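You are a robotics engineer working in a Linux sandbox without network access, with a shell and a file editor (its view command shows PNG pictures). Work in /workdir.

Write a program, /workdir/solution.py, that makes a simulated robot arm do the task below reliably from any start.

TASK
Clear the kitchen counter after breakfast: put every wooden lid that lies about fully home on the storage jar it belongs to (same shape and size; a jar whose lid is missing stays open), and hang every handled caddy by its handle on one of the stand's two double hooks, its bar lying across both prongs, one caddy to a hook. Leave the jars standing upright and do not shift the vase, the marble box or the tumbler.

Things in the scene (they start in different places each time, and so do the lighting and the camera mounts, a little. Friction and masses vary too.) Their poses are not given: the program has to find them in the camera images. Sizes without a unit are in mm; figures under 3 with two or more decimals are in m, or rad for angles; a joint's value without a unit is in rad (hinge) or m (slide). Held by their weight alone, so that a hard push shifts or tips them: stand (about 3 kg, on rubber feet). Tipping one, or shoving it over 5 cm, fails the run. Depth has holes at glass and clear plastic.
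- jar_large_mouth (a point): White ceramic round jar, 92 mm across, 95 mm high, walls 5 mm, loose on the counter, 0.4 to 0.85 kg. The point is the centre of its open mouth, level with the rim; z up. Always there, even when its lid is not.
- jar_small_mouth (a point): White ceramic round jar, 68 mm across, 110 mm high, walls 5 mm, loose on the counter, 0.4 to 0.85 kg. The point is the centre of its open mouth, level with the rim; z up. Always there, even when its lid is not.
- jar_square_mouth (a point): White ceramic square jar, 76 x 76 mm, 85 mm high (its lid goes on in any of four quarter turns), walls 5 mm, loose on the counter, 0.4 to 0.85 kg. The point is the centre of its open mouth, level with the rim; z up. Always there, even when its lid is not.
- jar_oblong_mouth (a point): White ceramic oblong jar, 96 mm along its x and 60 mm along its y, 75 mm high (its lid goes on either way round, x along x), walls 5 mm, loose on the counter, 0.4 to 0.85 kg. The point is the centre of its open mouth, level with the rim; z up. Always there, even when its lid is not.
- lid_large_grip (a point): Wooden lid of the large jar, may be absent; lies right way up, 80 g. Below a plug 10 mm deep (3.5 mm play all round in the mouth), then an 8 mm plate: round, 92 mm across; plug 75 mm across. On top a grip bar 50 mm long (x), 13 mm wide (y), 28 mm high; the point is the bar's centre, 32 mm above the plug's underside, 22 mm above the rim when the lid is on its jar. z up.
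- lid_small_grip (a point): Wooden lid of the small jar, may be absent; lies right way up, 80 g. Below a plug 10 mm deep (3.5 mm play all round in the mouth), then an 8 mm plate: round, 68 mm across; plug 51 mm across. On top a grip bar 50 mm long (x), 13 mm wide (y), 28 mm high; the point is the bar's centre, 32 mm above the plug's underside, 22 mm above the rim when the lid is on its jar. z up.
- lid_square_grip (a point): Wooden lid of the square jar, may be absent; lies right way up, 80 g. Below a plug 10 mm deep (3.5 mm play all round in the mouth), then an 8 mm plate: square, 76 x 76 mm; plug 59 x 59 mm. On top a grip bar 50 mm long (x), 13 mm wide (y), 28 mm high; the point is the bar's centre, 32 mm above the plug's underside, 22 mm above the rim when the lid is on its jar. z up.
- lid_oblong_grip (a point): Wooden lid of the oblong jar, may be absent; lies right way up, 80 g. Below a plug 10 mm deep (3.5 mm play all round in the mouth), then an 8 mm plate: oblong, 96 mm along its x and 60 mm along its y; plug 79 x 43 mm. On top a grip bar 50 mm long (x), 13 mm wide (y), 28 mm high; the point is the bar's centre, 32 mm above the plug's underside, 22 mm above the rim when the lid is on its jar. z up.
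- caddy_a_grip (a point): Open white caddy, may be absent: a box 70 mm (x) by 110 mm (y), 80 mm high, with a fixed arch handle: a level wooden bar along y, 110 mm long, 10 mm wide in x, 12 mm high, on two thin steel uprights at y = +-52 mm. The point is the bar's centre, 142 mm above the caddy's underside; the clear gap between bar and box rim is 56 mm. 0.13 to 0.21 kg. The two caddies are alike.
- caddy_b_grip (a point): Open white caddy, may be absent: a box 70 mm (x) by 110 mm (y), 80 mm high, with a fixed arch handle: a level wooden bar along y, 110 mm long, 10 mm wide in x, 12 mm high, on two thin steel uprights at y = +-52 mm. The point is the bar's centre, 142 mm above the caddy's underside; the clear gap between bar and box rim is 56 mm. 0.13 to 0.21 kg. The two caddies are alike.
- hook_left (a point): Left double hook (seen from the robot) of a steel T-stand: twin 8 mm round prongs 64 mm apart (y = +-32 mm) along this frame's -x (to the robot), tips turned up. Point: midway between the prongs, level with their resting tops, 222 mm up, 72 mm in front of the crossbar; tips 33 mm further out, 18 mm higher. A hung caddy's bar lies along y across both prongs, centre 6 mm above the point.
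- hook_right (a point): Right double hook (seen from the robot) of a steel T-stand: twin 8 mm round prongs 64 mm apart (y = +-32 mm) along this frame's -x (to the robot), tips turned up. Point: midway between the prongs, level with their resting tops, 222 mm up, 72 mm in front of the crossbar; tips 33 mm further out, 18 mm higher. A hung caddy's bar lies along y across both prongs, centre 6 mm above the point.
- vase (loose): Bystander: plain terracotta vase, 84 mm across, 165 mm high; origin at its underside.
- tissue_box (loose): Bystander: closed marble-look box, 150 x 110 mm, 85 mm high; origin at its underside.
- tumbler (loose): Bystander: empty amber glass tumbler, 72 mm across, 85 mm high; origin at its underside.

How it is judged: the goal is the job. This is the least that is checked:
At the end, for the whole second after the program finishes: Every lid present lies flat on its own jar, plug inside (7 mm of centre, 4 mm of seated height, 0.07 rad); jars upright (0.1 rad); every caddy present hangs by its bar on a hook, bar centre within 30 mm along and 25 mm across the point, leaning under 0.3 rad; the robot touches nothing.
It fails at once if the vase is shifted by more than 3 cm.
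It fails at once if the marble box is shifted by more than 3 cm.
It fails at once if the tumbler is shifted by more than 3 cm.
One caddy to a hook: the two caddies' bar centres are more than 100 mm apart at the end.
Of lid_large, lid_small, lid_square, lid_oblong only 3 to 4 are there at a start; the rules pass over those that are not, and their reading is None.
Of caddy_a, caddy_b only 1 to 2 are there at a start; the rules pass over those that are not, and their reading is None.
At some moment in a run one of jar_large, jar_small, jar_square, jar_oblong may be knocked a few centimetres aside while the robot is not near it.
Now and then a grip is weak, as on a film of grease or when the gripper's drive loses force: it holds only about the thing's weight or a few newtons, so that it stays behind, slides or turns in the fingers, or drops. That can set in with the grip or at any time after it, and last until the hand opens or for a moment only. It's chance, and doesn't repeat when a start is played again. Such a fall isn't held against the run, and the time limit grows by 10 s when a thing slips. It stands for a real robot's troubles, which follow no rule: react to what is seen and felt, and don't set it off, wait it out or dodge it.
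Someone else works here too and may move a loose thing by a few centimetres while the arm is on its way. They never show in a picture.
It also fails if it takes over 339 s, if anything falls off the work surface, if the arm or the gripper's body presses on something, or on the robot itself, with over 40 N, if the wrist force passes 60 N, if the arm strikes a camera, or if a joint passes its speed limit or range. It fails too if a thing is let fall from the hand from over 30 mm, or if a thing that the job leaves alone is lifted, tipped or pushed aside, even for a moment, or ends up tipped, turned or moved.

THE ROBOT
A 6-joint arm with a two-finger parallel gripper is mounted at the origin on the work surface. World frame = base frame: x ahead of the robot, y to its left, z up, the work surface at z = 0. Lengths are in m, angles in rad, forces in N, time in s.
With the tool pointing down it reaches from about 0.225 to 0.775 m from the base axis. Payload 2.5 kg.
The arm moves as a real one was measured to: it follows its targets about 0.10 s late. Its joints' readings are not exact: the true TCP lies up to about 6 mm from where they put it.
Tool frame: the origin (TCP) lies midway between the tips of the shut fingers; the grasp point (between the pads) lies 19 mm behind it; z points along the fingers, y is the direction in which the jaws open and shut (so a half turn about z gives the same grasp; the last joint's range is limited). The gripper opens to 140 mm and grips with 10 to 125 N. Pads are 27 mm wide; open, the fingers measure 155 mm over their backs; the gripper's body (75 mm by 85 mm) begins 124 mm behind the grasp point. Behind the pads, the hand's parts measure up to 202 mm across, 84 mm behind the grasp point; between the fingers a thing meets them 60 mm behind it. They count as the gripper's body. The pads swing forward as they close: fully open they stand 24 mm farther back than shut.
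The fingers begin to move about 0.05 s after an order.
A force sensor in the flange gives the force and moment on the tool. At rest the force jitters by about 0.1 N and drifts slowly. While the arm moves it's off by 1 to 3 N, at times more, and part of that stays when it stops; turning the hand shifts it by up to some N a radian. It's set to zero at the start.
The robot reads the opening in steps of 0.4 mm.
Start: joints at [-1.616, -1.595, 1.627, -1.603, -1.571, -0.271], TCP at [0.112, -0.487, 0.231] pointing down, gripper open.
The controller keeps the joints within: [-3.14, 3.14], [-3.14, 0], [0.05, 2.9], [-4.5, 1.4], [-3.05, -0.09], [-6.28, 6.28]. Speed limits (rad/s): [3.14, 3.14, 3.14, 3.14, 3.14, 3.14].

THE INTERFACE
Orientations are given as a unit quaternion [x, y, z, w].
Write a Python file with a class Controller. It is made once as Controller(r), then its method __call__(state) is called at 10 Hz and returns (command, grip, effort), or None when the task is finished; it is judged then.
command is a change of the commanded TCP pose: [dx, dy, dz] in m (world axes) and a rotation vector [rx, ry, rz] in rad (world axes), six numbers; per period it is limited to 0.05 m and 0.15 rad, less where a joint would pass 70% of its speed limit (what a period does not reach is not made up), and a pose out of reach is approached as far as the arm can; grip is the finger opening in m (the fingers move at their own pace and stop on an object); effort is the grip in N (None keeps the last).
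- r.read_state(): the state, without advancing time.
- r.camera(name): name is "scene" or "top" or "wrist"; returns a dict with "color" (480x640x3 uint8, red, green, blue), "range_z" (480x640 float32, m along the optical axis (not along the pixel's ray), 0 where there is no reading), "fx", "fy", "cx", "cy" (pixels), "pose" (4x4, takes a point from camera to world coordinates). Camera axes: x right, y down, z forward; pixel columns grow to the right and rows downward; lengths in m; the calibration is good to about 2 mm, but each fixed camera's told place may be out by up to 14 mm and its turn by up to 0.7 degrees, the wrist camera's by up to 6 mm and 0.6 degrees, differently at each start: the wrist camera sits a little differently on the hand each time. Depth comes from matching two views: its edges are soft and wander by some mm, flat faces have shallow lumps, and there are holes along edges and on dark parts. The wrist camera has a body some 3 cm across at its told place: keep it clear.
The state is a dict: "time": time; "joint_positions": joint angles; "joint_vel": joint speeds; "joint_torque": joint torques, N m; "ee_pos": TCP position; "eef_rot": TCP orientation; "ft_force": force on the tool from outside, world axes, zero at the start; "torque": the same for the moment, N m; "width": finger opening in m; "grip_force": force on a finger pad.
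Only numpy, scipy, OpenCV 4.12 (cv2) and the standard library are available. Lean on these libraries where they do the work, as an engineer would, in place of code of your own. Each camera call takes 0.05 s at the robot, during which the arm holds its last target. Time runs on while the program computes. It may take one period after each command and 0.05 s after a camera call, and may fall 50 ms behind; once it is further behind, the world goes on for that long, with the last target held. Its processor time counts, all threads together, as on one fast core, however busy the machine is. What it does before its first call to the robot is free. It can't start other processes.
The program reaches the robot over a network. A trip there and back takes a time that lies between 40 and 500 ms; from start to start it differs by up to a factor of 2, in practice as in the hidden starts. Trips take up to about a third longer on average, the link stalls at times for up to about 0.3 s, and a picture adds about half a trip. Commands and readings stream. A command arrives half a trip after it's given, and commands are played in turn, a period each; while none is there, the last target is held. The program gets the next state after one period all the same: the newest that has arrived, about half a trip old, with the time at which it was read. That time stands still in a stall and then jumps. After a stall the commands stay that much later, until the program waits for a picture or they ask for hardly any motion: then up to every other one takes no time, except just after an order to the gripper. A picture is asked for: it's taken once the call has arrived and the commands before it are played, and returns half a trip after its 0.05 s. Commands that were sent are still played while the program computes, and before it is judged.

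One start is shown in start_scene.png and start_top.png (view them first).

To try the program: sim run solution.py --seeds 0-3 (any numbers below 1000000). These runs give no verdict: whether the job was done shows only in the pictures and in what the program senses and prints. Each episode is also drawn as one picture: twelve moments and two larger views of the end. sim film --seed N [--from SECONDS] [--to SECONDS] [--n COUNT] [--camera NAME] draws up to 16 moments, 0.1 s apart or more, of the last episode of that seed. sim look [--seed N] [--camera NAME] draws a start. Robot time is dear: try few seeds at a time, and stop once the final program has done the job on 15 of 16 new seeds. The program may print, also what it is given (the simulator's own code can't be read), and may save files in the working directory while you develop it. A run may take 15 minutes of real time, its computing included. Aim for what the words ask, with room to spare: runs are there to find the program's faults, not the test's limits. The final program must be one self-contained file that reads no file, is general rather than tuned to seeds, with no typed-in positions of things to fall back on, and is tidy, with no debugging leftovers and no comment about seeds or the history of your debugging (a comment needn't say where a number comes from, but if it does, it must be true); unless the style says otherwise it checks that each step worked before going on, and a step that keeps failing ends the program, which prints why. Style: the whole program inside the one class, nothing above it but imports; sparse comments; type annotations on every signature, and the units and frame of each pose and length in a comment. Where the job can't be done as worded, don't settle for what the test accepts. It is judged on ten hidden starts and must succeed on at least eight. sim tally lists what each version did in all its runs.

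View /workdir/start_scene.png

View /workdir/start_top.png

```bash
cd /workdir; ls -la; sim --help; sim run --help; sim film --help; sim look --help; nproc; python3 -c "import matplotlib; print(matplotlib.__version__)"; python3 -V
```

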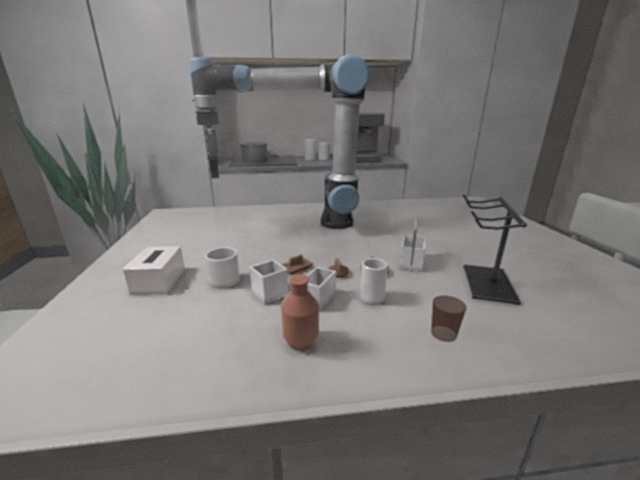

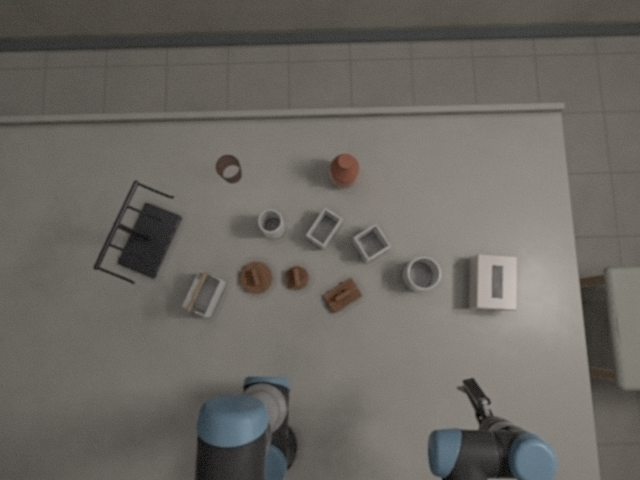

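```text
total 744
drwxr-xr-x  3 agent agent   4096 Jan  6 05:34 .
drwxr-xr-x 23 root  root    4096 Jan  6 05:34 ..
drwxr-xr-x  2 agent agent   4096 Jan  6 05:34 pics
-rw-r--r--  1 agent agent 380905 Jan  1  1970 start_scene.png
-rw-r--r--  1 agent agent 367220 Jan  1  1970 start_top.png
usage: sim [-h] {run,look,film,tally} ...

positional arguments:
  {run,look,film,tally}

options:
  -h, --help            show this help message and exit
usage: sim run [-h] [--seeds SEEDS] [--film] program

positional arguments:
  program

options:
  -h, --help     show this help message and exit
  --seeds SEEDS
  --film
usage: sim film [-h] [--seed SEED] [--from START] [--to STOP] [--n N]
                [--camera CAMERA]

options:
  -h, --help       show this help message and exit
  --seed SEED
  --from START
  --to STOP
  --n N
  --camera CAMERA
usage: sim look [-h] [--seed SEED] [--camera CAMERA]

options:
  -h, --help       show this help message and exit
  --seed SEED
  --camera CAMERA
4
Python 3.13.15
Traceback (most recent call last):
  File "<string>", line 1, in <module>
    import matplotlib; print(matplotlib.__version__)
    ^^^^^^^^^^^^^^^^^
ModuleNotFoundError: No module named 'matplotlib'
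```

```bash
cd /workdir; for s in 1 2 3 4 5 6; do sim look --seed $s --camera top; done; sim look --seed 1 --camera wrist; sim look --seed 1; ls -la pics; sim tally; pip list 2>/dev/null
```

```text
picture: /workdir/pics/look_1.png
picture: /workdir/pics/look_2.png
picture: /workdir/pics/look_3.png
picture: /workdir/pics/look_4.png
picture: /workdir/pics/look_5.png
picture: /workdir/pics/look_6.png
picture: /workdir/pics/look_7.png
picture: /workdir/pics/look_8.png
total 2916
drwxr-xr-x 2 agent agent   4096 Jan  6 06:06 .
drwxr-xr-x 3 agent agent   4096 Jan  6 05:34 ..
-rw-r--r-- 1 agent agent 368241 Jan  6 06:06 look_1.png
-rw-r--r-- 1 agent agent 371804 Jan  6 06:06 look_2.png
-rw-r--r-- 1 agent agent 372557 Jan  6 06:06 look_3.png
-rw-r--r-- 1 agent agent 365528 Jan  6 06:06 look_4.png
-rw-r--r-- 1 agent agent 371048 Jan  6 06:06 look_5.png
-rw-r--r-- 1 agent agent 367047 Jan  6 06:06 look_6.png
-rw-r--r-- 1 agent agent 358784 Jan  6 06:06 look_7.png
-rw-r--r-- 1 agent agent 391086 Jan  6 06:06 look_8.png
no runs yet
```

```bash
cd /workdir; python3 -c "
import cv2,numpy as np
im=[cv2.imread(f'pics/look_{i}.png') for i in range(1,9)]
im.append(im[0]*0)
cv2.imwrite('m.png',np.vstack([np.hstack(im[i*3:i*3+3]) for i in range(3)]))"
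```

View /workdir/m.png

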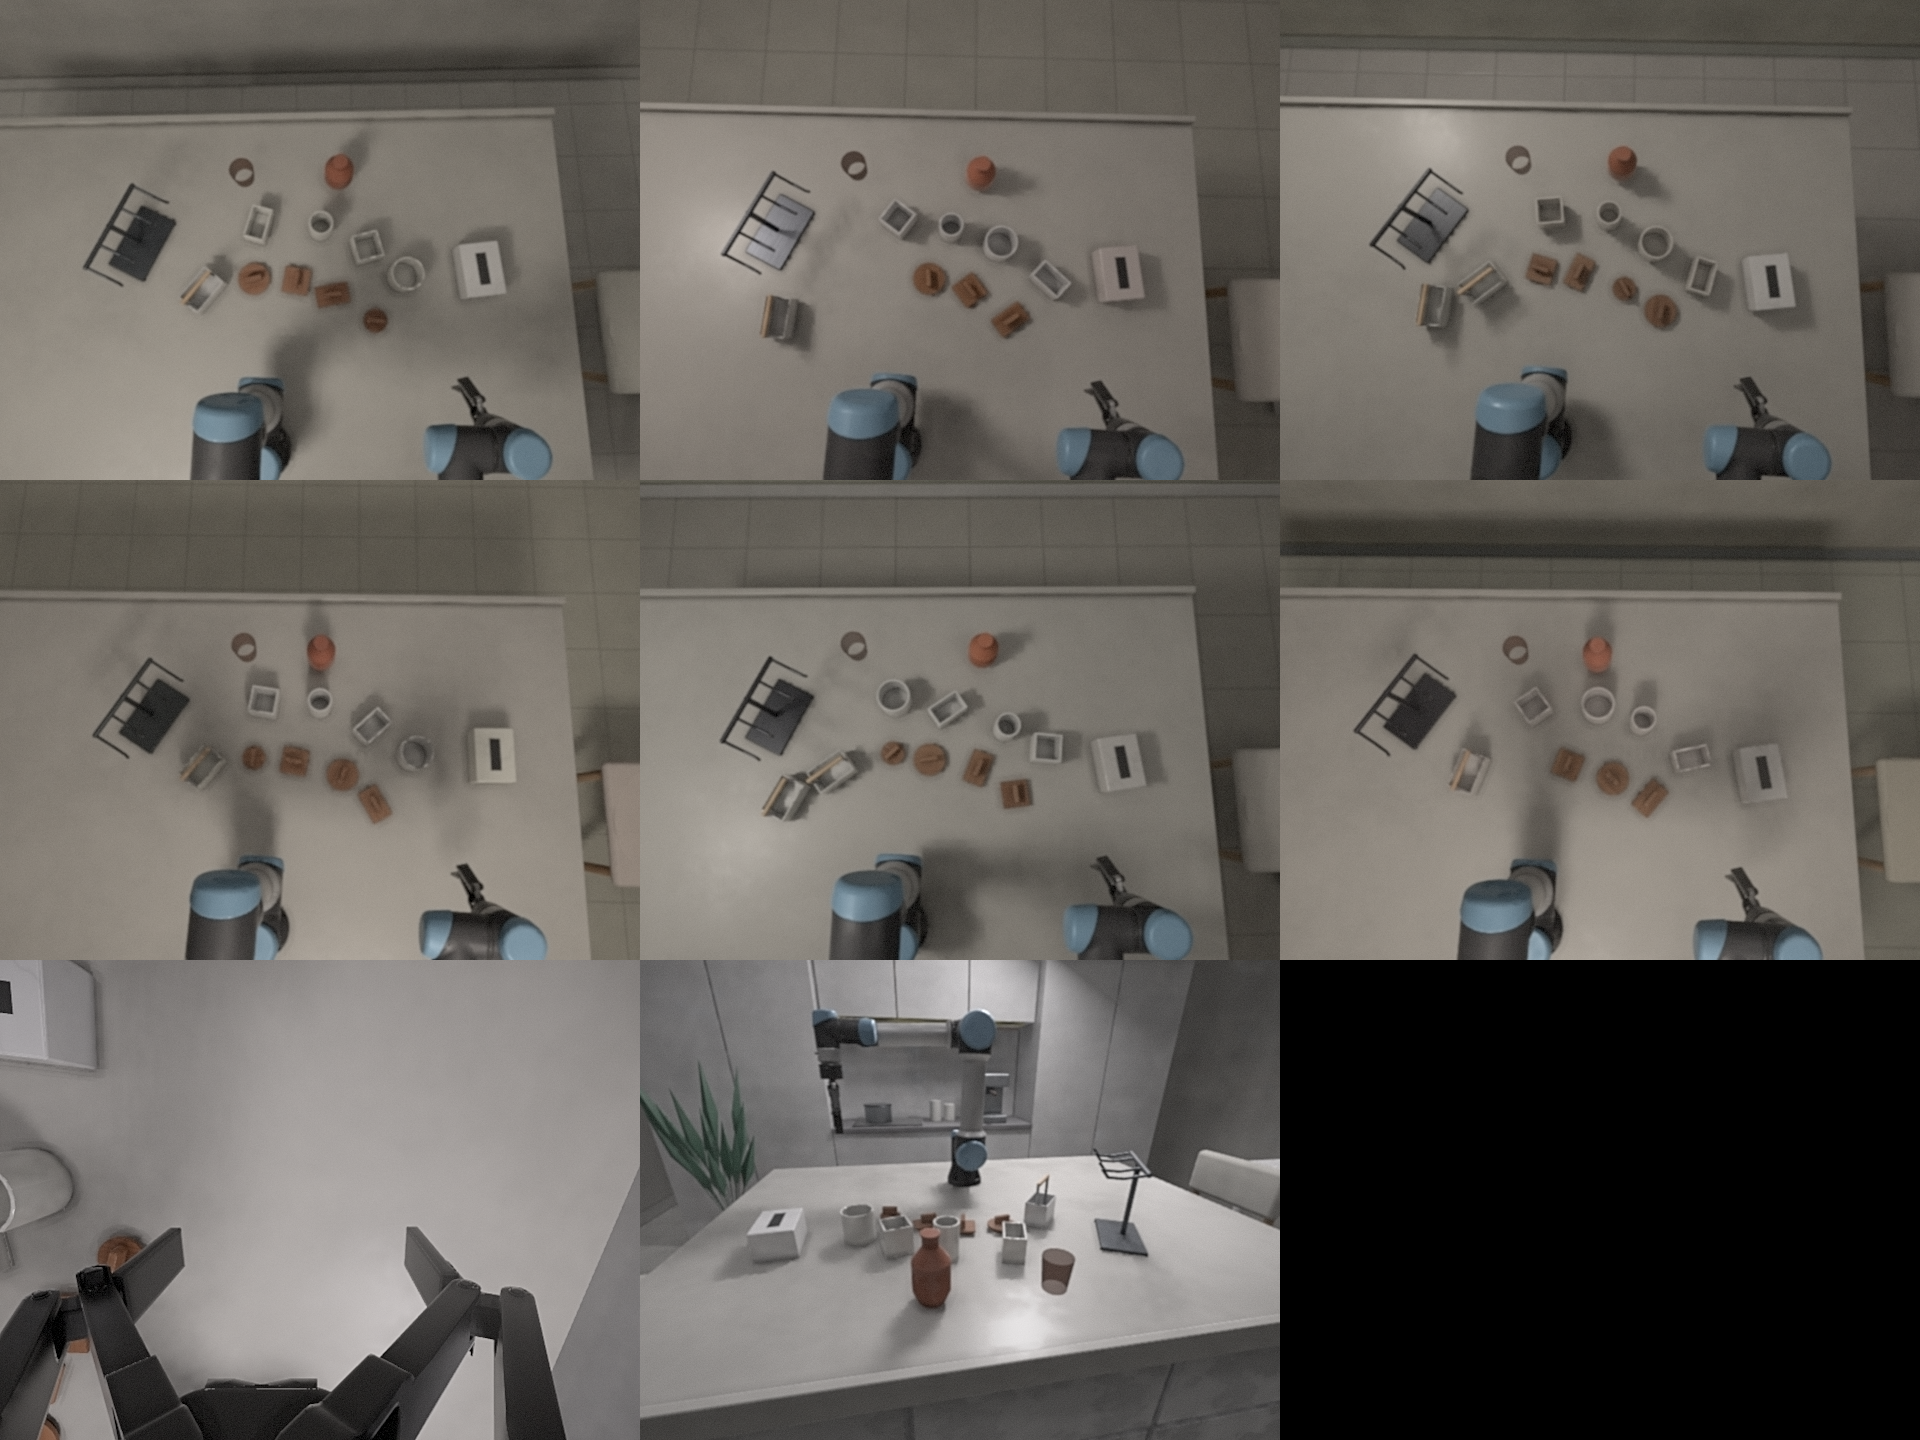

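```bash
cd /workdir; mkdir -p data; cat > probe0.py <<'E'
import numpy as np, pickle, time, os
from scipy.spatial.transform import Rotation as R
class Controller:
    def __init__(s,r):
        s.r=r
    def __call__(s,st):
        np.set_printoptions(precision=4,suppress=True)
        print(st)
        d={n:s.r.camera(n) for n in ('top','scene','wrist')}
        for n,c in d.items(): print(n,c['fx'],c['fy'],c['cx'],c['cy'],'\n',c['pose'],list(c))
        T=np.eye(4);T[:3,:3]=R.from_quat(st['eef_rot']).as_matrix();T[:3,3]=st['ee_pos']
        print(T,'\n',np.linalg.inv(T)@d['wrist']['pose'], s.r.read_state()['time'])
        pickle.dump(d,open('data/p0.pkl','wb'))
        return None
E
sim run probe0.py --seeds 3; ls data
```

```text
seed 3: ran (2.04 s)
  peaks (forces smoothed over 0.04 s; joint_speed as a share of its limit): {'wrist_N': 0.02, 'joint_speed': 0.0}
  printed:
    {'time': 0.0, 'joint_positions': array([-1.6163, -1.5945,  1.6272, -1.6035, -1.5708, -0.2713]), 'joint_vel': array([-0.0012,  0.0014,  0.0008,  0.0011,  0.    , -0.0013]), 'joint_torque': array([  0.0014, -22.5632, -23.7338,  -2.6535,   0.005 ,  -0.0046]), 'ee_pos': array([ 0.112 , -0.4873,  0.2312]), 'eef_rot': array([ 0.7823, -0.6229,  0.    , -0.    ]), 'ft_force': array([0., 0., 0.]), 'torque': array([-0.0084,  0.0013,  0.0064]), 'grip_force': 0.0, 'width': 0.13986}
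    top 510.2606248123705 510.2606248123705 314.10936579558523 233.36981679990524 
     [[ 0.0234 -0.9872  0.1576  0.3378]
     [-0.9997 -0.0231  0.0038 -0.1423]
     [-0.0001 -0.1576 -0.9875  1.5023]
     [ 0.      0.      0.      1.    ]] ['color', 'range_z', 'fx', 'fy', 'cx', 'cy', 'pose']
    scene 321.96001416104286 321.96001416104286 316.86427091056095 241.71054433269526 
     [[ 0.1379  0.4078 -0.9026  1.3586]
     [ 0.9904 -0.0648  0.122  -0.2595]
     [-0.0088 -0.9108 -0.4128  0.4867]
     [ 0.      0.      0.      1.    ]] ['color', 'range_z', 'fx', 'fy', 'cx', 'cy', 'pose']
    wrist 336.6424987189534 336.6424987189534 320.13010859767905 233.85066960121117 
     [[-0.9748 -0.2165 -0.0543  0.1182]
     [-0.2232  0.9455  0.237  -0.5711]
     [ 0.      0.2431 -0.97    0.4556]
     [ 0.      0.      0.      1.    ]] ['color', 'range_z', 'fx', 'fy', 'cx', 'cy', 'pose']
    [[ 0.2239 -0.9746  0.      0.112 ]
     [-0.9746 -0.2239 -0.     -0.4873]
     [ 0.     -0.     -1.      0.2312]
     [ 0.      0.      0.      1.    ]] 
     [[-0.0007 -0.97   -0.2431  0.083 ]
     [ 1.     -0.0007 -0.0001  0.0126]
     [-0.0001 -0.2431  0.97   -0.2244]
     [ 0.      0.      0.      1.    ]] 0.675
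1 run
p0.pkl
```

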